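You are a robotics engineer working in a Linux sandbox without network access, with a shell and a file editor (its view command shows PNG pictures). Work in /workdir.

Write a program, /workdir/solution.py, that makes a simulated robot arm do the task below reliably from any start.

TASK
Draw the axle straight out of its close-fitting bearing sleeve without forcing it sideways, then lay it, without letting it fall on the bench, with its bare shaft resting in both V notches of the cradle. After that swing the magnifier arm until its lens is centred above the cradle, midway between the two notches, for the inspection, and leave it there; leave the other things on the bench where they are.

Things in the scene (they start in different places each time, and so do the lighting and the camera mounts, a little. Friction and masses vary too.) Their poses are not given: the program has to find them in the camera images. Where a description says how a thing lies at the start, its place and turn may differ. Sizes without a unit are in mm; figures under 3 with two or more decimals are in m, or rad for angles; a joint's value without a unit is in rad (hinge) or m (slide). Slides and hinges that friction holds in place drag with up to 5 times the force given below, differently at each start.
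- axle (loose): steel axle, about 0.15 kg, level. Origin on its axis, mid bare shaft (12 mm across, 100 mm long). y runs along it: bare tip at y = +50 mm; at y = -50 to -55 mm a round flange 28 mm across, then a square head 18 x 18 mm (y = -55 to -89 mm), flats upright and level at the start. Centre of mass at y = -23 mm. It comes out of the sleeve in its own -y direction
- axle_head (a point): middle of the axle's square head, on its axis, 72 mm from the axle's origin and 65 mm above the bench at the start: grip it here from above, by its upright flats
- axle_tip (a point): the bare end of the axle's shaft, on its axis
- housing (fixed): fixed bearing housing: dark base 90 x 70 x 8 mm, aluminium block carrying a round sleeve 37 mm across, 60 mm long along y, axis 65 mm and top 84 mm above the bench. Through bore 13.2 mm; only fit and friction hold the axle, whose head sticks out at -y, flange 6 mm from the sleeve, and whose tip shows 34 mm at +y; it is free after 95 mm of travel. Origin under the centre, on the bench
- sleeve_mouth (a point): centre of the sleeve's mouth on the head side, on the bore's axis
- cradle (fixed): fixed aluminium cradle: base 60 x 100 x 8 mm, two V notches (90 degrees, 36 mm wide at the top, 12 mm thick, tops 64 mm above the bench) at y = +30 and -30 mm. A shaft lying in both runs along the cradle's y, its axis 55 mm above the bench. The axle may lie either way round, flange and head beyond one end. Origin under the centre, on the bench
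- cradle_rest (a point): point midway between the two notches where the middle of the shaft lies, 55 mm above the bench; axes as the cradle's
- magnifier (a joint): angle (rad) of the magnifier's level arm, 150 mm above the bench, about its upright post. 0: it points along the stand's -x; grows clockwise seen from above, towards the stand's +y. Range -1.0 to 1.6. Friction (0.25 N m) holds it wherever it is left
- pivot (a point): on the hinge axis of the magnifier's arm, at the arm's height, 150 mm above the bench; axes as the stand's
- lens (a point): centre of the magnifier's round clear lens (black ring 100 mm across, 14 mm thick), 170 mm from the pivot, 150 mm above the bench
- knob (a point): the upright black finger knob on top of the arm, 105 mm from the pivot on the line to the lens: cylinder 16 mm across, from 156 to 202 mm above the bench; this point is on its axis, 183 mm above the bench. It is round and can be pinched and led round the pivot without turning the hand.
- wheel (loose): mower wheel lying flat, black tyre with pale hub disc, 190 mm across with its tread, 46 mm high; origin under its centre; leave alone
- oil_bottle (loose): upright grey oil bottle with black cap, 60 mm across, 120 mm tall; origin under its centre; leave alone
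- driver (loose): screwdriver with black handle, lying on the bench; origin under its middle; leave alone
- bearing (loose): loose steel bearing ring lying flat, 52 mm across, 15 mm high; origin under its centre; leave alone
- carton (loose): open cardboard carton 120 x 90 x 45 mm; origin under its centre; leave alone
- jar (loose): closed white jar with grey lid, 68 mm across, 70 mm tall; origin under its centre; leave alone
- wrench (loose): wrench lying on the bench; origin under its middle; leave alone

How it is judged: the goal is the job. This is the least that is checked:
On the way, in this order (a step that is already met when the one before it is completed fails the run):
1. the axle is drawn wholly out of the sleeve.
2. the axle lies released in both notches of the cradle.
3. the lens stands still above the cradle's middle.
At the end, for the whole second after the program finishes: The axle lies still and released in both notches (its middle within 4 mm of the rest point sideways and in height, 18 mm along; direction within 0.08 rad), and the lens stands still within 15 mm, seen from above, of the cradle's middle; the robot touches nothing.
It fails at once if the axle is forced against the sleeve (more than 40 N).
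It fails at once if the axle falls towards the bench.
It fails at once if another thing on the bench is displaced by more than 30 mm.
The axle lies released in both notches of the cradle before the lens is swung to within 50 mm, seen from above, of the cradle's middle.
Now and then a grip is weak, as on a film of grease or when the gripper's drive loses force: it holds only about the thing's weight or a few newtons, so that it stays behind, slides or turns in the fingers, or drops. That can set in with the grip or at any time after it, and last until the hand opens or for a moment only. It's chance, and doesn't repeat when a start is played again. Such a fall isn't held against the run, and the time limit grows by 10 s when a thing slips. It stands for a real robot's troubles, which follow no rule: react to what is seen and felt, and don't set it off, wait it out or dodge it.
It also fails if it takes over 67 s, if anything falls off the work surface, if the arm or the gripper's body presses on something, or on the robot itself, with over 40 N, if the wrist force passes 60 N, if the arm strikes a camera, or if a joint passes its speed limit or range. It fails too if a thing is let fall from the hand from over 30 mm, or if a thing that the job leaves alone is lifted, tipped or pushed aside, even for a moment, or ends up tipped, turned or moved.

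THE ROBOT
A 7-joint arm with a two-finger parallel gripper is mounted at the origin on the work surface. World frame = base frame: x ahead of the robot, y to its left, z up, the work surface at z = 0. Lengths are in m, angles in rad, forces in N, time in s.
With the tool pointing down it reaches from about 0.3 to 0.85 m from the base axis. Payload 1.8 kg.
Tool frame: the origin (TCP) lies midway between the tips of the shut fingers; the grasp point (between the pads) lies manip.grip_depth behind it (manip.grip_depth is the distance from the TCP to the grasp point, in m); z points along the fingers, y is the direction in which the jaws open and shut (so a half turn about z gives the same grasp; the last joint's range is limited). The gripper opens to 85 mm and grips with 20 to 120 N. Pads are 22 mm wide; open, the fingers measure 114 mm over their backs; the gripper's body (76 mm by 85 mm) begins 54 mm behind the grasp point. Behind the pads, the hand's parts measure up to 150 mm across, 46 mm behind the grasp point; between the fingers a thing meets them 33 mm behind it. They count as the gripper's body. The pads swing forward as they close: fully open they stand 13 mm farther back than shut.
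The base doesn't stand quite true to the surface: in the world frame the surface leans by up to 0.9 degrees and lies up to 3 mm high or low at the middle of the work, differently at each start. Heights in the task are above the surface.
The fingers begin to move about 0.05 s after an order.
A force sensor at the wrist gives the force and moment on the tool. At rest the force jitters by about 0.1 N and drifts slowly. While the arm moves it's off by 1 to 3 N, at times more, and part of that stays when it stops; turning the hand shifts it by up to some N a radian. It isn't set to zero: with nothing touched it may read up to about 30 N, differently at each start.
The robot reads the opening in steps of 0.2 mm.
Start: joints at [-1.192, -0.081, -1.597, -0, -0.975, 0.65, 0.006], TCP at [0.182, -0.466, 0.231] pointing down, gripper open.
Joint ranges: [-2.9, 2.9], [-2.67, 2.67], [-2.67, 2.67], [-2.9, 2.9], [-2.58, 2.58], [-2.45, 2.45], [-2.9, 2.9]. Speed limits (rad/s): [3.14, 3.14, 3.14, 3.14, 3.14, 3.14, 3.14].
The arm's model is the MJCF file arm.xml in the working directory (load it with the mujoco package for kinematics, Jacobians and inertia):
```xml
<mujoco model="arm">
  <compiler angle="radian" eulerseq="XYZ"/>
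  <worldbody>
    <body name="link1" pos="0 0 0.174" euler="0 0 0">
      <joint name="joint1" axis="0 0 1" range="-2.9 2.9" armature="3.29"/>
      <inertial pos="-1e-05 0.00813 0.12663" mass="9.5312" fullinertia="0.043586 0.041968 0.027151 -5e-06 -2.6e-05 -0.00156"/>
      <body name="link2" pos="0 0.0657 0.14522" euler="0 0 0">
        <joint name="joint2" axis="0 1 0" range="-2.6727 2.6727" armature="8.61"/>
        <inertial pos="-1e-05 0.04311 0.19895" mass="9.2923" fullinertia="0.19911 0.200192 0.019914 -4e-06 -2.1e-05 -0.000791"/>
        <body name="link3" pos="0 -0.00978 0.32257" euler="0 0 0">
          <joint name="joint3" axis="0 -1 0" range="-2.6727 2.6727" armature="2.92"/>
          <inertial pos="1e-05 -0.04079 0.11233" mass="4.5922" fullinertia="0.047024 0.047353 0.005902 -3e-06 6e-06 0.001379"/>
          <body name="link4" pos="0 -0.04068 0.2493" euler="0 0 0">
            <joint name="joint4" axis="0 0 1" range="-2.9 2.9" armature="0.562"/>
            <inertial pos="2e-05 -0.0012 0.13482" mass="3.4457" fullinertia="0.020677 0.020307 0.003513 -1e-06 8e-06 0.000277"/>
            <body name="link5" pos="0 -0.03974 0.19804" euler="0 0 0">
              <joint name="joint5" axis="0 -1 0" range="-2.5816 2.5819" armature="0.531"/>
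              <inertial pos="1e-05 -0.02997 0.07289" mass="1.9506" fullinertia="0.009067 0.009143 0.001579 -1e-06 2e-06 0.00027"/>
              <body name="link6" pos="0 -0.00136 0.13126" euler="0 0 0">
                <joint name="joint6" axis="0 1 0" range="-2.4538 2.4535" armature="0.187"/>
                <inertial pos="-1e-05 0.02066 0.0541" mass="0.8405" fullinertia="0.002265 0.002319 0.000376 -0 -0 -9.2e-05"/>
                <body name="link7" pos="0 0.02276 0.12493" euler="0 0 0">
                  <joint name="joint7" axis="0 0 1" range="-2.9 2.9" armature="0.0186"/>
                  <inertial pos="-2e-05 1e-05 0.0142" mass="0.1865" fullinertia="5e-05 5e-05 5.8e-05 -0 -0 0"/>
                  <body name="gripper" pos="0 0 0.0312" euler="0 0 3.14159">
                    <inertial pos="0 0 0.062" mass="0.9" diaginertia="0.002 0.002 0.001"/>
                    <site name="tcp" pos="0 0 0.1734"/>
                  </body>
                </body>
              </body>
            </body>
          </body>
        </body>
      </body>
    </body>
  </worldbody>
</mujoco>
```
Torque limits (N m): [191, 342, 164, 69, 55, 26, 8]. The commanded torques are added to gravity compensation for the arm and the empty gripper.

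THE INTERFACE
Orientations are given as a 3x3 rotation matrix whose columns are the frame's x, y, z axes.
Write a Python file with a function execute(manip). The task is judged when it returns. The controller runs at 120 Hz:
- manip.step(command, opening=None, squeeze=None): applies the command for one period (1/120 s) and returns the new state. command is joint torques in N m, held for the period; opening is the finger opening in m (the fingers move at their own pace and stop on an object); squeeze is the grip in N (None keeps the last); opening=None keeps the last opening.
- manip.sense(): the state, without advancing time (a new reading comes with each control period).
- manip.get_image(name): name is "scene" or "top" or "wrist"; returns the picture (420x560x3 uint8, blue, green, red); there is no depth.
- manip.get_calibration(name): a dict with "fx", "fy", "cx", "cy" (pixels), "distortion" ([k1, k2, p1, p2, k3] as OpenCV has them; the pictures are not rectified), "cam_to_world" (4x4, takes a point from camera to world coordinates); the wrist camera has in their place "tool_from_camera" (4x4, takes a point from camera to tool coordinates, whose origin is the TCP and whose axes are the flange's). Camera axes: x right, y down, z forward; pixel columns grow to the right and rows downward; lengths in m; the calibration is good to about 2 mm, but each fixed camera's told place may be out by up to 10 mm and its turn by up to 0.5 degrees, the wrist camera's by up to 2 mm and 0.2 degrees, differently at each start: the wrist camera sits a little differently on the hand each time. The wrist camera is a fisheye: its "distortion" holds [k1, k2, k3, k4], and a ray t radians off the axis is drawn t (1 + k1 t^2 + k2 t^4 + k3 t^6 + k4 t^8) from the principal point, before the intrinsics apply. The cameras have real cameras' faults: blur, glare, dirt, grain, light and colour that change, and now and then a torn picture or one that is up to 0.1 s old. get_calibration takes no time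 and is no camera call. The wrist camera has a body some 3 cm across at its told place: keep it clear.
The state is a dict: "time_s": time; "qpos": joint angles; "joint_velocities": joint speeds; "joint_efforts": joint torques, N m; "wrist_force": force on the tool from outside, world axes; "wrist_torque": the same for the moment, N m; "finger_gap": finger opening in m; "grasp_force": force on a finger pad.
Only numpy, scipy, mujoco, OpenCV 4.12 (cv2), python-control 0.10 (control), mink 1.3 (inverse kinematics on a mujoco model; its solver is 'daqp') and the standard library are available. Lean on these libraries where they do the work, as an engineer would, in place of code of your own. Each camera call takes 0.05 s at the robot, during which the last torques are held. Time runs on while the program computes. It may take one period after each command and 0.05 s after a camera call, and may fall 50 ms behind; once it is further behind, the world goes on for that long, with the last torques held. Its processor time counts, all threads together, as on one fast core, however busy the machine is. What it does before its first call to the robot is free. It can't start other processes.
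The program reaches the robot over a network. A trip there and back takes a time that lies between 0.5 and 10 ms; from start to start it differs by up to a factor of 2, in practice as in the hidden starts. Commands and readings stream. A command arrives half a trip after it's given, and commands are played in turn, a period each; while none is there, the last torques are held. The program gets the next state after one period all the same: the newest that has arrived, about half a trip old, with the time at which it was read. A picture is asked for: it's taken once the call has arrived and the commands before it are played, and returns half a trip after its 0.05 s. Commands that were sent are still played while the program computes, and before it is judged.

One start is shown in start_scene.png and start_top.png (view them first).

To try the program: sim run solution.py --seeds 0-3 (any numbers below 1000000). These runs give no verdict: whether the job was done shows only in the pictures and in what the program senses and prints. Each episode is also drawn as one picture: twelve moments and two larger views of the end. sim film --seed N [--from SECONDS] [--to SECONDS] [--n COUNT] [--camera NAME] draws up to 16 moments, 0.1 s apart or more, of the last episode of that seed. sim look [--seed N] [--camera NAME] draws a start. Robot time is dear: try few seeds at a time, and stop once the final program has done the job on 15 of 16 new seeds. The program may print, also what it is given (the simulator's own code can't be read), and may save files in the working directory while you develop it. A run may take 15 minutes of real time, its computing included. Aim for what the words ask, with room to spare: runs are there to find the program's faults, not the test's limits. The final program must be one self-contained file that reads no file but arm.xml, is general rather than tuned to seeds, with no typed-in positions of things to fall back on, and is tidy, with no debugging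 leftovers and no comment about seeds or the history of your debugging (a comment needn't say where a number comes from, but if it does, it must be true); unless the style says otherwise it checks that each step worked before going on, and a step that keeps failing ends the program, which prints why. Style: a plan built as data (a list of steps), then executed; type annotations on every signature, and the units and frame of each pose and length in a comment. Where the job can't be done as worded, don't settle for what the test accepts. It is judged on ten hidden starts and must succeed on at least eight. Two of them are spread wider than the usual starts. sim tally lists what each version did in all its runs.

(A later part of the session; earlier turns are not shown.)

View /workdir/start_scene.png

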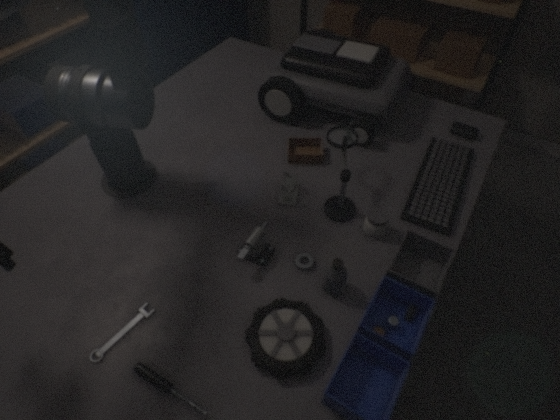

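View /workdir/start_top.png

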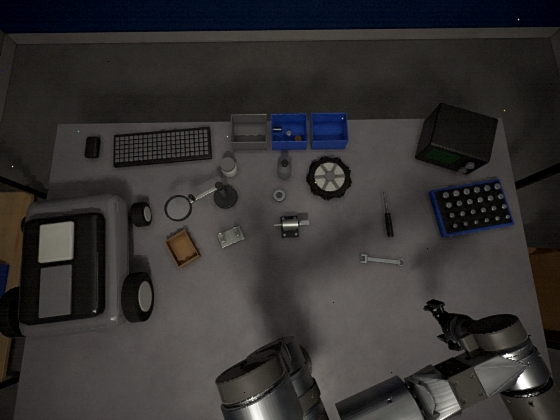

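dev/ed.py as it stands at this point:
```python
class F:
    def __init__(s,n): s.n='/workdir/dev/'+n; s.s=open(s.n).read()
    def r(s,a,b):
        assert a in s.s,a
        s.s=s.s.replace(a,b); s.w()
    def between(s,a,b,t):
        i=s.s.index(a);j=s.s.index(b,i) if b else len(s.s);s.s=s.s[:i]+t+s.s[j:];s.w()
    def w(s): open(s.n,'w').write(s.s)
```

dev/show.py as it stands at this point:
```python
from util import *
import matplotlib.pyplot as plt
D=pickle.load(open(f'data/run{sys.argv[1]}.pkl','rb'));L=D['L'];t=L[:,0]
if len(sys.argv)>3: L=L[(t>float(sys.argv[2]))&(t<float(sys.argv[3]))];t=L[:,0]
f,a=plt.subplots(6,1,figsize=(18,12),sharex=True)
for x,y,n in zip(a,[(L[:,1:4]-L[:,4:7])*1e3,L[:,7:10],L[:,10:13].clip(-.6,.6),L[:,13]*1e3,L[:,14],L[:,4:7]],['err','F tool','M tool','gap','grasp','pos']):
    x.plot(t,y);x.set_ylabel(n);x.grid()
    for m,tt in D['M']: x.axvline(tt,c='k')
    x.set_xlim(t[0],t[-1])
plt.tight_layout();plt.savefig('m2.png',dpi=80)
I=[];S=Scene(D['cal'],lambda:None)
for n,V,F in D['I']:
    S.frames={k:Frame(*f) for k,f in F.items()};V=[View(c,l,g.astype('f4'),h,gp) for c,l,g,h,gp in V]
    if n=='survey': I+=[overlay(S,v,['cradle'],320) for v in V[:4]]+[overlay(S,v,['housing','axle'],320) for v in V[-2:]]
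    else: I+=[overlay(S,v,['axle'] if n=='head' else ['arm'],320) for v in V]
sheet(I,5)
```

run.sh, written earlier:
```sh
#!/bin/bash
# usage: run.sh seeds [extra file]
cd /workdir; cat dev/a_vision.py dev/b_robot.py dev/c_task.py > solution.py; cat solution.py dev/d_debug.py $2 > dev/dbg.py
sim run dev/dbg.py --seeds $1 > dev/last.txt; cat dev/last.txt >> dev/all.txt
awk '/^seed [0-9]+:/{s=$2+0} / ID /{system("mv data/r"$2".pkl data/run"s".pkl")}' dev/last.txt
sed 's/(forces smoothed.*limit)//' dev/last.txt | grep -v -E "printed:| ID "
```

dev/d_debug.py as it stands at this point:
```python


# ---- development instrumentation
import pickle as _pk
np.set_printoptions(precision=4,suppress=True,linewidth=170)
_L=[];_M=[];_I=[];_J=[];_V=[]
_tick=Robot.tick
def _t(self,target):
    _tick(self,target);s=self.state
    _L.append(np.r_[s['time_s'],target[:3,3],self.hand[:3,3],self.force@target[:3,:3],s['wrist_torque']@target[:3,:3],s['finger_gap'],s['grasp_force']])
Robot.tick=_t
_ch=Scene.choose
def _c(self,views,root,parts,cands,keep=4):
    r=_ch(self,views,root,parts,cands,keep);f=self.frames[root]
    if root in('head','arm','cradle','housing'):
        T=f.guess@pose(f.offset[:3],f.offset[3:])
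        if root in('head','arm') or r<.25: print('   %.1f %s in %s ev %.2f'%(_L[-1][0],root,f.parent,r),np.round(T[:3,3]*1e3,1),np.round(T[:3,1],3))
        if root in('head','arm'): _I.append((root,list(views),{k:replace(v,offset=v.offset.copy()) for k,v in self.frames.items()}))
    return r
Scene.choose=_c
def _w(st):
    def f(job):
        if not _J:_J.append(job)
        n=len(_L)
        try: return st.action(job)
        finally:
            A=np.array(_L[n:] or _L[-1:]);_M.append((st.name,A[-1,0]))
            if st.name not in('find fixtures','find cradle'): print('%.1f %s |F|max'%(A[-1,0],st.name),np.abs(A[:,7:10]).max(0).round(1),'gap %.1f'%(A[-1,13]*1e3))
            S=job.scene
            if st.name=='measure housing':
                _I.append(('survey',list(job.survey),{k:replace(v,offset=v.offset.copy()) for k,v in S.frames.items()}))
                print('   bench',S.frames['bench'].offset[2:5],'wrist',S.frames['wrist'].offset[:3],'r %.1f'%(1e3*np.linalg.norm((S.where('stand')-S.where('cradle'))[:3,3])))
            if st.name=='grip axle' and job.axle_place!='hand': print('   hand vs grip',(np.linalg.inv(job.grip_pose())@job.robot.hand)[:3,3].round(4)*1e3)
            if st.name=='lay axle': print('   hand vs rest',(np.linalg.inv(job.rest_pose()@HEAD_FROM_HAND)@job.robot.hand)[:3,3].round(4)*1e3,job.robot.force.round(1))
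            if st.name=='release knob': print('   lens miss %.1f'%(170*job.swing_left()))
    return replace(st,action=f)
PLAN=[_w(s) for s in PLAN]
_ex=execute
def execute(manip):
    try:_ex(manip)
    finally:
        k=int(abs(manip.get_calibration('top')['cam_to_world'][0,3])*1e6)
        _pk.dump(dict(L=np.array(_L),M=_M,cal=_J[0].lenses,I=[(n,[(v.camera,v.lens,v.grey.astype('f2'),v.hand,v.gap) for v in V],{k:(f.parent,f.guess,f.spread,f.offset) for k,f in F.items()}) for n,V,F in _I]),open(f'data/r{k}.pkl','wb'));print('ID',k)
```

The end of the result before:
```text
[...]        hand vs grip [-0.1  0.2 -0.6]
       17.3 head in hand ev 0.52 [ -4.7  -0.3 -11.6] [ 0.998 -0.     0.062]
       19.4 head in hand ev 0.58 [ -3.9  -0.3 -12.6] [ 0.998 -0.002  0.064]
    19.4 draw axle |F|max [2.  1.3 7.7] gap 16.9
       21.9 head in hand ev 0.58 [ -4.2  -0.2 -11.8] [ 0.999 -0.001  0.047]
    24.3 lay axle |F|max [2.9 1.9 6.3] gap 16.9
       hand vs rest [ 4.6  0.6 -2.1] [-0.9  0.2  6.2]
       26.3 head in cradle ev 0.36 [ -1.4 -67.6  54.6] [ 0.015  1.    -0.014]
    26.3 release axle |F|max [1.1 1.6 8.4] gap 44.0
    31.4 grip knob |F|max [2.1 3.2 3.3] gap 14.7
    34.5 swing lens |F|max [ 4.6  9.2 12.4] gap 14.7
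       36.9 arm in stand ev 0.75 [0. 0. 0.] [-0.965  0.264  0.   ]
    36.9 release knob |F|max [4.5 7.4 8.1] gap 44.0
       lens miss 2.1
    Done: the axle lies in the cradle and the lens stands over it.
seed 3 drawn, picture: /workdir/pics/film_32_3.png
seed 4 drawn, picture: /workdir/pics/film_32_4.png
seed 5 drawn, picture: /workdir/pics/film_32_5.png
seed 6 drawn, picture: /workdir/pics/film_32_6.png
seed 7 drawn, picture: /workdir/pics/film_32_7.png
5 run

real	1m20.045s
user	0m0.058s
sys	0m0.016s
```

```bash
cd /workdir/dev; python - <<'E'
from ed import F
t=F('c_task.py')
t.r("np.arange(-0.004, 0.026, 0.004)","np.arange(0, 0.026, 0.004)")
F('a_vision.py').r("(0, 0, 0.006, 0.008, 0.008, 0)","(0, 0, 0.01, 0.01, 0.01, 0)")
b=F('b_robot.py')
b.r('''target: Array) -> None:
        """Steer towards a hand pose (world) for one period."""''','''target: Array, push: Vector = (0, 0, 0)) -> None:
        """Steer towards a hand pose (world) for one period, adding a `push` (N, world) at the TCP."""''')
b.r('''        torque = self.data.qfrc_inverse + GAIN_INERTIA @ feedback + self.trim + friction
''','''        jacobian = np.zeros((3, 7))
        mujoco.mj_jacSite(self.model, self.data, jacobian, None, self.model.site("tcp").id)
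        torque = self.data.qfrc_inverse + GAIN_INERTIA @ feedback + self.trim + friction + push @ jacobian
''')
b.r("@ pose(give))","@ pose(give), YIELD_ASSIST * self.target[:3, :3] @ load)")
b.r("BUMP_FORCE = 25","YIELD_ASSIST = 0.8     # share of that force that the motors add, to overcome joint friction\nBUMP_FORCE = 25")
b.r("YIELD_RATE = 0.0008","YIELD_RATE = 0.0005")
E
cd ..; dev/run.sh 8-13
```

```text
seed 8: stopped at 2.99 s: the program stopped with an error, or used up its computing time (2.99 s)
  peaks : {'wrist_N': 0.8, 'joint_speed': 0.01}
    Traceback (most recent call last):
      File "/workdir/dev/dbg.py", line 1141, in execute
        try:_ex(manip)
            ~~~^^^^^^^
      File "/workdir/dev/dbg.py", line 1092, in execute
        step.action(job)
        ~~~~~~~~~~~^^^^^
      File "/workdir/dev/dbg.py", line 1126, in f
        try: return st.action(job)
                    ~~~~~~~~~^^^^^
      File "/workdir/dev/dbg.py", line 778, in find_cradle
        self.survey.append(self.look_from([self.camera_over(pivot - 0.1 * unit(pivot), heading(pivot), SAFE_HEIGHT)]))
                           ~~~~~~~~~~~~~~^^^^^^^^^^^^^^^^^^^^^^^^^^^^^^^^^^^^^^^^^^^^^^^^^^^^^^^^^^^^^^^^^^^^^^^^^^^^
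      File "/workdir/dev/dbg.py", line 736, in look_from
        self.travel(next((p for p in choices if self.room(p) > 0.025), at_height(choices[0], SAFE_HEIGHT)))
        ~~~~~~~~~~~^^^^^^^^^^^^^^^^^^^^^^^^^^^^^^^^^^^^^^^^^^^^^^^^^^^^^^^^^^^^^^^^^^^^^^^^^^^^^^^^^^^^^^^^
      File "/workdir/dev/dbg.py", line 731, in travel
        return all(np.allclose(stop, self.robot.target, atol=5e-4) or self.robot.move(stop, **options)
      File "/workdir/dev/dbg.py", line 731, in <genexpr>
        return all(np.allclose(stop, self.robot.target, atol=5e-4) or self.robot.move(stop, **options)
                                                                      ~~~~~~~~~~~~~~~^^^^^^^^^^^^^^^^^
      File "/workdir/dev/dbg.py", line 606, in move
        return self.follow(partial(blend, start, goal), max(duration, move_time(start, goal)), **options)
               ~~~~~~~~~~~^^^^^^^^^^^^^^^^^^^^^^^^^^^^^^^^^^^^^^^^^^^^^^^^^^^^^^^^^^^^^^^^^^^^^^^^^^^^^^^
      File "/workdir/dev/dbg.py", line 588, in follow
        self.tick(path(u ** 3 * (10 - 15 * u + 6 * u * u)) @ pose(give), YIELD_ASSIST * self.target[:3, :3] @ load)
        ~~~~~~~~~^^^^^^^^^^^^^^^^^^^^^^^^^^^^^^^^^^^^^^^^^^^^^^^^^^^^^^^^^^^^^^^^^^^^^^^^^^^^^^^^^^^^^^^^^^^^^^^^^^
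    TypeError: _t() takes 2 positional arguments but 3 were given
seed 9: stopped at 2.99 s: the program stopped with an error, or used up its computing time (2.99 s)
  peaks : {'wrist_N': 0.78, 'joint_speed': 0.01}
    Traceback (most recent call last):
      File "/workdir/dev/dbg.py", line 1141, in execute
        try:_ex(manip)
            ~~~^^^^^^^
      File "/workdir/dev/dbg.py", line 1092, in execute
        step.action(job)
        ~~~~~~~~~~~^^^^^
      File "/workdir/dev/dbg.py", line 1126, in f
        try: return st.action(job)
                    ~~~~~~~~~^^^^^
      File "/workdir/dev/dbg.py", line 778, in find_cradle
        self.survey.append(self.look_from([self.camera_over(pivot - 0.1 * unit(pivot), heading(pivot), SAFE_HEIGHT)]))
                           ~~~~~~~~~~~~~~^^^^^^^^^^^^^^^^^^^^^^^^^^^^^^^^^^^^^^^^^^^^^^^^^^^^^^^^^^^^^^^^^^^^^^^^^^^^
      File "/workdir/dev/dbg.py", line 736, in look_from
        self.travel(next((p for p in choices if self.room(p) > 0.025), at_height(choices[0], SAFE_HEIGHT)))
        ~~~~~~~~~~~^^^^^^^^^^^^^^^^^^^^^^^^^^^^^^^^^^^^^^^^^^^^^^^^^^^^^^^^^^^^^^^^^^^^^^^^^^^^^^^^^^^^^^^^
      File "/workdir/dev/dbg.py", line 731, in travel
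        return all(np.allclose(stop, self.robot.target, atol=5e-4) or self.robot.move(stop, **options)
      File "/workdir/dev/dbg.py", line 731, in <genexpr>
        return all(np.allclose(stop, self.robot.target, atol=5e-4) or self.robot.move(stop, **options)
                                                                      ~~~~~~~~~~~~~~~^^^^^^^^^^^^^^^^^
      File "/workdir/dev/dbg.py", line 606, in move
        return self.follow(partial(blend, start, goal), max(duration, move_time(start, goal)), **options)
               ~~~~~~~~~~~^^^^^^^^^^^^^^^^^^^^^^^^^^^^^^^^^^^^^^^^^^^^^^^^^^^^^^^^^^^^^^^^^^^^^^^^^^^^^^^
      File "/workdir/dev/dbg.py", line 588, in follow
        self.tick(path(u ** 3 * (10 - 15 * u + 6 * u * u)) @ pose(give), YIELD_ASSIST * self.target[:3, :3] @ load)
        ~~~~~~~~~^^^^^^^^^^^^^^^^^^^^^^^^^^^^^^^^^^^^^^^^^^^^^^^^^^^^^^^^^^^^^^^^^^^^^^^^^^^^^^^^^^^^^^^^^^^^^^^^^^
    TypeError: _t() takes 2 positional arguments but 3 were given
seed 10: stopped at 2.99 s: the program stopped with an error, or used up its computing time (2.99 s)
  peaks : {'wrist_N': 0.81, 'joint_speed': 0.01}
    Traceback (most recent call last):
      File "/workdir/dev/dbg.py", line 1141, in execute
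        try:_ex(manip)
            ~~~^^^^^^^
      File "/workdir/dev/dbg.py", line 1092, in execute
        step.action(job)
        ~~~~~~~~~~~^^^^^
      File "/workdir/dev/dbg.py", line 1126, in f
        try: return st.action(job)
                    ~~~~~~~~~^^^^^
      File "/workdir/dev/dbg.py", line 778, in find_cradle
        self.survey.append(self.look_from([self.camera_over(pivot - 0.1 * unit(pivot), heading(pivot), SAFE_HEIGHT)]))
                           ~~~~~~~~~~~~~~^^^^^^^^^^^^^^^^^^^^^^^^^^^^^^^^^^^^^^^^^^^^^^^^^^^^^^^^^^^^^^^^^^^^^^^^^^^^
      File "/workdir/dev/dbg.py", line 736, in look_from
        self.travel(next((p for p in choices if self.room(p) > 0.025), at_height(choices[0], SAFE_HEIGHT)))
        ~~~~~~~~~~~^^^^^^^^^^^^^^^^^^^^^^^^^^^^^^^^^^^^^^^^^^^^^^^^^^^^^^^^^^^^^^^^^^^^^^^^^^^^^^^^^^^^^^^^
      File "/workdir/dev/dbg.py", line 731, in travel
        return all(np.allclose(stop, self.robot.target, atol=5e-4) or self.robot.move(stop, **options)
      File "/workdir/dev/dbg.py", line 731, in <genexpr>
        return all(np.allclose(stop, self.robot.target, atol=5e-4) or self.robot.move(stop, **options)
                                                                      ~~~~~~~~~~~~~~~^^^^^^^^^^^^^^^^^
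      File "/workdir/dev/dbg.py", line 606, in move
        return self.follow(partial(blend, start, goal), max(duration, move_time(start, goal)), **options)
               ~~~~~~~~~~~^^^^^^^^^^^^^^^^^^^^^^^^^^^^^^^^^^^^^^^^^^^^^^^^^^^^^^^^^^^^^^^^^^^^^^^^^^^^^^^
      File "/workdir/dev/dbg.py", line 588, in follow
        self.tick(path(u ** 3 * (10 - 15 * u + 6 * u * u)) @ pose(give), YIELD_ASSIST * self.target[:3, :3] @ load)
        ~~~~~~~~~^^^^^^^^^^^^^^^^^^^^^^^^^^^^^^^^^^^^^^^^^^^^^^^^^^^^^^^^^^^^^^^^^^^^^^^^^^^^^^^^^^^^^^^^^^^^^^^^^^
    TypeError: _t() takes 2 positional arguments but 3 were given
seed 11: stopped at 3.14 s: the program stopped with an error, or used up its computing time (3.14 s)
  peaks : {'wrist_N': 0.83, 'joint_speed': 0.01}
    Traceback (most recent call last):
      File "/workdir/dev/dbg.py", line 1141, in execute
        try:_ex(manip)
            ~~~^^^^^^^
      File "/workdir/dev/dbg.py", line 1092, in execute
        step.action(job)
        ~~~~~~~~~~~^^^^^
      File "/workdir/dev/dbg.py", line 1126, in f
        try: return st.action(job)
                    ~~~~~~~~~^^^^^
      File "/workdir/dev/dbg.py", line 778, in find_cradle
        self.survey.append(self.look_from([self.camera_over(pivot - 0.1 * unit(pivot), heading(pivot), SAFE_HEIGHT)]))
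                           ~~~~~~~~~~~~~~^^^^^^^^^^^^^^^^^^^^^^^^^^^^^^^^^^^^^^^^^^^^^^^^^^^^^^^^^^^^^^^^^^^^^^^^^^^^
      File "/workdir/dev/dbg.py", line 736, in look_from
        self.travel(next((p for p in choices if self.room(p) > 0.025), at_height(choices[0], SAFE_HEIGHT)))
        ~~~~~~~~~~~^^^^^^^^^^^^^^^^^^^^^^^^^^^^^^^^^^^^^^^^^^^^^^^^^^^^^^^^^^^^^^^^^^^^^^^^^^^^^^^^^^^^^^^^
      File "/workdir/dev/dbg.py", line 731, in travel
        return all(np.allclose(stop, self.robot.target, atol=5e-4) or self.robot.move(stop, **options)
      File "/workdir/dev/dbg.py", line 731, in <genexpr>
        return all(np.allclose(stop, self.robot.target, atol=5e-4) or self.robot.move(stop, **options)
                                                                      ~~~~~~~~~~~~~~~^^^^^^^^^^^^^^^^^
      File "/workdir/dev/dbg.py", line 606, in move
        return self.follow(partial(blend, start, goal), max(duration, move_time(start, goal)), **options)
               ~~~~~~~~~~~^^^^^^^^^^^^^^^^^^^^^^^^^^^^^^^^^^^^^^^^^^^^^^^^^^^^^^^^^^^^^^^^^^^^^^^^^^^^^^^
      File "/workdir/dev/dbg.py", line 588, in follow
        self.tick(path(u ** 3 * (10 - 15 * u + 6 * u * u)) @ pose(give), YIELD_ASSIST * self.target[:3, :3] @ load)
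        ~~~~~~~~~^^^^^^^^^^^^^^^^^^^^^^^^^^^^^^^^^^^^^^^^^^^^^^^^^^^^^^^^^^^^^^^^^^^^^^^^^^^^^^^^^^^^^^^^^^^^^^^^^^
    TypeError: _t() takes 2 positional arguments but 3 were given
seed 12: stopped at 3.20 s: the program stopped with an error, or used up its computing time (3.2 s)
  peaks : {'wrist_N': 0.81, 'joint_speed': 0.01}
    Traceback (most recent call last):
      File "/workdir/dev/dbg.py", line 1141, in execute
        try:_ex(manip)
            ~~~^^^^^^^
      File "/workdir/dev/dbg.py", line 1092, in execute
        step.action(job)
        ~~~~~~~~~~~^^^^^
      File "/workdir/dev/dbg.py", line 1126, in f
        try: return st.action(job)
                    ~~~~~~~~~^^^^^
      File "/workdir/dev/dbg.py", line 778, in find_cradle
        self.survey.append(self.look_from([self.camera_over(pivot - 0.1 * unit(pivot), heading(pivot), SAFE_HEIGHT)]))
                           ~~~~~~~~~~~~~~^^^^^^^^^^^^^^^^^^^^^^^^^^^^^^^^^^^^^^^^^^^^^^^^^^^^^^^^^^^^^^^^^^^^^^^^^^^^
      File "/workdir/dev/dbg.py", line 736, in look_from
        self.travel(next((p for p in choices if self.room(p) > 0.025), at_height(choices[0], SAFE_HEIGHT)))
        ~~~~~~~~~~~^^^^^^^^^^^^^^^^^^^^^^^^^^^^^^^^^^^^^^^^^^^^^^^^^^^^^^^^^^^^^^^^^^^^^^^^^^^^^^^^^^^^^^^^
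      File "/workdir/dev/dbg.py", line 731, in travel
        return all(np.allclose(stop, self.robot.target, atol=5e-4) or self.robot.move(stop, **options)
      File "/workdir/dev/dbg.py", line 731, in <genexpr>
        return all(np.allclose(stop, self.robot.target, atol=5e-4) or self.robot.move(stop, **options)
                                                                      ~~~~~~~~~~~~~~~^^^^^^^^^^^^^^^^^
      File "/workdir/dev/dbg.py", line 606, in move
        return self.follow(partial(blend, start, goal), max(duration, move_time(start, goal)), **options)
               ~~~~~~~~~~~^^^^^^^^^^^^^^^^^^^^^^^^^^^^^^^^^^^^^^^^^^^^^^^^^^^^^^^^^^^^^^^^^^^^^^^^^^^^^^^
      File "/workdir/dev/dbg.py", line 588, in follow
        self.tick(path(u ** 3 * (10 - 15 * u + 6 * u * u)) @ pose(give), YIELD_ASSIST * self.target[:3, :3] @ load)
        ~~~~~~~~~^^^^^^^^^^^^^^^^^^^^^^^^^^^^^^^^^^^^^^^^^^^^^^^^^^^^^^^^^^^^^^^^^^^^^^^^^^^^^^^^^^^^^^^^^^^^^^^^^^
    TypeError: _t() takes 2 positional arguments but 3 were given
seed 13: stopped at 3.15 s: the program stopped with an error, or used up its computing time (3.15 s)
  peaks : {'wrist_N': 0.78, 'joint_speed': 0.01}
    Traceback (most recent call last):
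      File "/workdir/dev/dbg.py", line 1141, in execute
        try:_ex(manip)
            ~~~^^^^^^^
      File "/workdir/dev/dbg.py", line 1092, in execute
        step.action(job)
        ~~~~~~~~~~~^^^^^
      File "/workdir/dev/dbg.py", line 1126, in f
        try: return st.action(job)
                    ~~~~~~~~~^^^^^
      File "/workdir/dev/dbg.py", line 778, in find_cradle
        self.survey.append(self.look_from([self.camera_over(pivot - 0.1 * unit(pivot), heading(pivot), SAFE_HEIGHT)]))
                           ~~~~~~~~~~~~~~^^^^^^^^^^^^^^^^^^^^^^^^^^^^^^^^^^^^^^^^^^^^^^^^^^^^^^^^^^^^^^^^^^^^^^^^^^^^
      File "/workdir/dev/dbg.py", line 736, in look_from
        self.travel(next((p for p in choices if self.room(p) > 0.025), at_height(choices[0], SAFE_HEIGHT)))
        ~~~~~~~~~~~^^^^^^^^^^^^^^^^^^^^^^^^^^^^^^^^^^^^^^^^^^^^^^^^^^^^^^^^^^^^^^^^^^^^^^^^^^^^^^^^^^^^^^^^
      File "/workdir/dev/dbg.py", line 731, in travel
        return all(np.allclose(stop, self.robot.target, atol=5e-4) or self.robot.move(stop, **options)
      File "/workdir/dev/dbg.py", line 731, in <genexpr>
        return all(np.allclose(stop, self.robot.target, atol=5e-4) or self.robot.move(stop, **options)
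                                                                      ~~~~~~~~~~~~~~~^^^^^^^^^^^^^^^^^
      File "/workdir/dev/dbg.py", line 606, in move
        return self.follow(partial(blend, start, goal), max(duration, move_time(start, goal)), **options)
               ~~~~~~~~~~~^^^^^^^^^^^^^^^^^^^^^^^^^^^^^^^^^^^^^^^^^^^^^^^^^^^^^^^^^^^^^^^^^^^^^^^^^^^^^^^
      File "/workdir/dev/dbg.py", line 588, in follow
        self.tick(path(u ** 3 * (10 - 15 * u + 6 * u * u)) @ pose(give), YIELD_ASSIST * self.target[:3, :3] @ load)
        ~~~~~~~~~^^^^^^^^^^^^^^^^^^^^^^^^^^^^^^^^^^^^^^^^^^^^^^^^^^^^^^^^^^^^^^^^^^^^^^^^^^^^^^^^^^^^^^^^^^^^^^^^^^
    TypeError: _t() takes 2 positional arguments but 3 were given
seed 8 drawn, picture: /workdir/pics/film_38_8.png
seed 9 drawn, picture: /workdir/pics/film_38_9.png
seed 10 drawn, picture: /workdir/pics/film_38_10.png
seed 11 drawn, picture: /workdir/pics/film_38_11.png
seed 12 drawn, picture: /workdir/pics/film_38_12.png
seed 13 drawn, picture: /workdir/pics/film_38_13.png
6 run
```

```bash
cd /workdir; sed -i 's/def _t(self,target):/def _t(self,target,*a):/; s/_tick(self,target);/_tick(self,target,*a);/' dev/d_debug.py
sed -i "s/'gap %.1f'%(A\[-1,13\]\*1e3))/'gap %.1f grasp %.0f..%.0f'%(A[-1,13]*1e3,A[:,14].min(),A[-1,14]))/" dev/d_debug.py
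dev/run.sh 8; grep -q Traceback dev/last.txt || dev/run.sh 9-13
```

```text
seed 8: ran (40.85 s)
  peaks : {'wrist_N': 9.06, 'joint_speed': 0.7}
    14.8 measure housing |F|max [2.4 2.6 2.3] gap 44.0 grasp 0..0
       bench [-0.0004 -0.0008 -0.    ] wrist [0.0002 0.0003 0.0003] r 171.1
    17.5 grip axle |F|max [1.6 1.2 4.5] gap 16.9 grasp 0..51
       hand vs grip [ 0.2  0.2 -0.5]
       19.8 head in hand ev 0.56 [ -4.7   0.1 -11.7] [0.992 0.002 0.129]
       21.9 head in hand ev 0.62 [ -4.5  -0.4 -12.1] [ 1.    -0.     0.024]
    21.9 draw axle |F|max [2.7 2.6 8.4] gap 16.9 grasp 50..50
       26.6 head in hand ev 0.42 [ -1.7  -0.4 -12.3] [ 0.997 -0.     0.081]
    29.1 lay axle |F|max [2.1 3.5 6.2] gap 16.9 grasp 50..51
       hand vs rest [ 1.9 -0.8 -1.3] [ 0.2 -0.5  6.2]
       31.1 head in cradle ev 0.39 [  0.4 -69.8  54.4] [-0.008  1.    -0.013]
    31.1 release axle |F|max [1.7 1.4 7.7] gap 44.0 grasp 0..0
    34.3 grip knob |F|max [2.4 3.  3.6] gap 14.7 grasp 0..51
    37.1 swing lens |F|max [3.4 3.5 6.5] gap 14.7 grasp 50..50
       39.5 arm in stand ev 0.83 [0. 0. 0.] [-0.908  0.419  0.   ]
    39.5 release knob |F|max [2.9 2.2 4.9] gap 44.0 grasp 0..0
       lens miss 1.6
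    Done: the axle lies in the cradle and the lens stands over it.
seed 8 drawn, picture: /workdir/pics/film_39_8.png
1 run
seed 9: ran (37.99 s)
  peaks : {'wrist_N': 9.87, 'joint_speed': 0.7}
    12.1 measure housing |F|max [2.3 2.7 1.9] gap 44.0 grasp 0..0
       bench [ 0.0046 -0.0037  0.0085] wrist [-0.0004  0.0008  0.0004] r 170.5
    14.7 grip axle |F|max [1.5 1.6 4.2] gap 16.9 grasp 0..51
       hand vs grip [-0.1 -0.  -0.5]
       16.9 head in hand ev 0.46 [ -1.3   0.1 -11.7] [ 0.998 -0.002  0.06 ]
       19.1 head in hand ev 0.55 [ -0.6   0.2 -12. ] [ 0.999 -0.001  0.033]
    19.1 draw axle |F|max [2.6 1.5 9.1] gap 16.9 grasp 50..50
       21.9 head in hand ev 0.59 [ -0.8   0.2 -12. ] [ 1.    -0.     0.029]
    24.7 lay axle |F|max [2.8 3.5 6.7] gap 16.9 grasp 50..51
       hand vs rest [ 1.3 -0.1 -0.7] [-0.7  0.3  6.7]
       26.7 head in cradle ev 0.42 [ -1.3 -67.2  52.4] [-0.025  1.    -0.006]
    26.7 release axle |F|max [ 1.5  1.2 10.1] gap 44.0 grasp 0..0
    31.7 grip knob |F|max [1.9 3.1 3.2] gap 14.7 grasp 0..51
    34.2 swing lens |F|max [ 5.   6.  10.1] gap 14.7 grasp 50..51
       36.7 arm in stand ev 0.74 [0. 0. 0.] [-0.809  0.587  0.   ]
    36.7 release knob |F|max [1.9 4.4 2.9] gap 44.0 grasp 0..0
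       lens miss 0.6
    Done: the axle lies in the cradle and the lens stands over it.
seed 10: ran (38.08 s)
  peaks : {'wrist_N': 10.69, 'joint_speed': 0.7}
    12.2 measure housing |F|max [3.1 2.9 1.7] gap 44.0 grasp 0..0
       bench [0.0048 0.0071 0.0085] wrist [ 0.0009 -0.0001 -0.    ] r 169.0
    14.8 grip axle |F|max [1.1 1.1 2.2] gap 17.9 grasp 0..6
       hand vs grip [-0.2 -0.2 -0.1]
       17.0 head in hand ev 0.59 [  0.8  -0.2 -11.5] [ 0.999 -0.001  0.036]
       19.2 head in hand ev 0.67 [  1.4  -0.3 -12. ] [ 1.    -0.     0.017]
    19.2 draw axle |F|max [1.1 2.3 2.1] gap 16.9 grasp 5..51
       21.9 head in hand ev 0.66 [  1.8  -0.2 -12.1] [ 1.    -0.001  0.016]
    24.6 lay axle |F|max [4.  3.1 6.4] gap 16.9 grasp 51..52
       hand vs rest [-1.6  0.3 -0.1] [ 0.1 -0.3  6.4]
       26.6 head in cradle ev 0.41 [ -0.4 -67.4  53.5] [ 0.011  1.    -0.003]
    26.6 release axle |F|max [1.7 1.8 8.1] gap 44.0 grasp 0..0
    31.7 grip knob |F|max [1.9 1.6 3. ] gap 14.7 grasp 0..52
    34.2 swing lens |F|max [ 4.3  8.6 10.3] gap 14.7 grasp 51..51
       36.8 arm in stand ev 0.72 [0. 0. 0.] [-0.785  0.619  0.   ]
    36.8 release knob |F|max [2.  6.7 3.5] gap 44.0 grasp 0..0
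       lens miss 1.9
    Done: the axle lies in the cradle and the lens stands over it.
seed 11: ran (38.79 s)
  peaks : {'wrist_N': 10.94, 'joint_speed': 0.69}
    12.7 measure housing |F|max [3.1 2.4 2.6] gap 44.0 grasp 0..0
       bench [-0.0079 -0.0052 -0.0077] wrist [-0.0005 -0.0003 -0.0001] r 169.2
    15.3 grip axle |F|max [1.1 1.2 2.1] gap 16.9 grasp 0..51
       hand vs grip [ 0.4 -0.1 -0.4]
       17.6 head in hand ev 0.59 [ -0.4  -0.2 -11.7] [ 1.    -0.001  0.024]
       19.7 head in hand ev 0.67 [ -0.2  -0.2 -11.9] [ 1.    -0.002  0.02 ]
    19.7 draw axle |F|max [2.2 1.3 8.9] gap 16.9 grasp 51..51
       22.2 head in hand ev 0.63 [  0.2  -0.1 -12. ] [ 1.    -0.002  0.027]
    24.9 lay axle |F|max [3.2 2.6 6. ] gap 16.9 grasp 51..52
       hand vs rest [-0.1  0.7 -0.8] [0.3 0.5 6. ]
       26.9 head in cradle ev 0.39 [  1.5 -68.   54.7] [ 0.016  1.    -0.008]
    26.9 release axle |F|max [1.7 1.6 9.4] gap 44.0 grasp 0..0
    32.2 grip knob |F|max [3.2 2.1 5.5] gap 14.7 grasp 0..51
    35.2 swing lens |F|max [ 2.6  7.3 11.2] gap 14.7 grasp 50..51
       37.5 arm in stand ev 0.76 [0. 0. 0.] [-0.954  0.301  0.   ]
    37.5 release knob |F|max [2.7 5.8 3.8] gap 44.0 grasp 0..0
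       lens miss 0.7
    Done: the axle lies in the cradle and the lens stands over it.
seed 12: ran (37.82 s)
  peaks : {'wrist_N': 10.28, 'joint_speed': 0.69}
    12.3 measure housing |F|max [3.4 2.5 1.3] gap 44.0 grasp 0..0
       bench [-0.0031 -0.0064 -0.0085] wrist [-0.0002  0.0006  0.0004] r 170.1
    14.9 grip axle |F|max [1.1 1.2 4.7] gap 16.9 grasp 0..51
       hand vs grip [-0.2  0.2 -0.6]
       17.2 head in hand ev 0.61 [ -0.1  -0.3 -11.6] [ 0.999 -0.003  0.039]
       19.4 head in hand ev 0.59 [  0.3  -0.3 -11.9] [ 0.999 -0.002  0.033]
    19.4 draw axle |F|max [2.3 1.3 7. ] gap 16.9 grasp 50..50
       21.7 head in hand ev 0.64 [  0.4  -0.4 -11.8] [ 1.    -0.002  0.018]
    24.4 lay axle |F|max [3.1 2.2 6.7] gap 16.9 grasp 50..51
       hand vs rest [-0.2 -0.7 -0.9] [-1.6  0.7  6.7]
       26.4 head in cradle ev 0.36 [ -1.8 -67.4  54.4] [ 0.027  1.    -0.005]
    26.4 release axle |F|max [ 1.6  2.5 10.3] gap 44.0 grasp 0..0
    31.2 grip knob |F|max [3.2 4.4 8.4] gap 14.7 grasp 0..51
    34.1 swing lens |F|max [8.5 5.8 9.7] gap 14.7 grasp 50..51
       36.5 arm in stand ev 0.75 [0. 0. 0.] [-0.931  0.366  0.   ]
    36.5 release knob |F|max [9.  3.8 2.5] gap 44.0 grasp 0..0
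       lens miss 0.9
    Done: the axle lies in the cradle and the lens stands over it.
seed 13: ran (37.81 s)
  peaks : {'wrist_N': 10.04, 'joint_speed': 0.69}
    12.1 measure housing |F|max [3.6 3.2 2.7] gap 44.0 grasp 0..0
       bench [0.0034 0.0042 0.0052] wrist [-0.0008  0.0006  0.0003] r 170.0
    14.7 grip axle |F|max [1.4 1.  3.2] gap 16.9 grasp 0..51
       hand vs grip [-0.4 -0.1 -0.5]
       17.1 head in hand ev 0.44 [ -2.8  -0.  -12. ] [0.999 0.    0.045]
       19.2 head in hand ev 0.45 [ -1.9  -0.  -11.6] [0.998 0.    0.059]
    19.2 draw axle |F|max [2.3 1.3 9.7] gap 16.9 grasp 50..50
       21.6 head in hand ev 0.44 [ -0.1   0.  -12.1] [ 0.995 -0.     0.098]
    24.4 lay axle |F|max [3.5 4.1 6.1] gap 16.9 grasp 50..51
       hand vs rest [ 0.7 -0.  -0.8] [-0.1  0.9  6.1]
       26.4 head in cradle ev 0.39 [ -0.5 -70.2  54.6] [0.007 1.    0.016]
    26.4 release axle |F|max [2.3 1.5 8.9] gap 44.0 grasp 0..0
    31.3 grip knob |F|max [2.5 1.8 3. ] gap 14.7 grasp 0..51
    34.1 swing lens |F|max [ 4.1  5.  10. ] gap 14.7 grasp 50..51
       36.5 arm in stand ev 0.80 [0. 0. 0.] [-0.911  0.412  0.   ]
    36.5 release knob |F|max [4.5 3.8 3.2] gap 44.0 grasp 0..0
       lens miss 1.5
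    Done: the axle lies in the cradle and the lens stands over it.
seed 9 drawn, picture: /workdir/pics/film_44_9.png
seed 10 drawn, picture: /workdir/pics/film_44_10.png
seed 11 drawn, picture: /workdir/pics/film_44_11.png
seed 12 drawn, picture: /workdir/pics/film_44_12.png
seed 13 drawn, picture: /workdir/pics/film_44_13.png
5 run
```

```bash
cd /workdir; python dev/show.py 10 13 27; cp m2.png m3.png; python dev/show.py 8 16 38
```

View /workdir/m3.png

View /workdir/m2.png

View /workdir/pics/film_39_8.png

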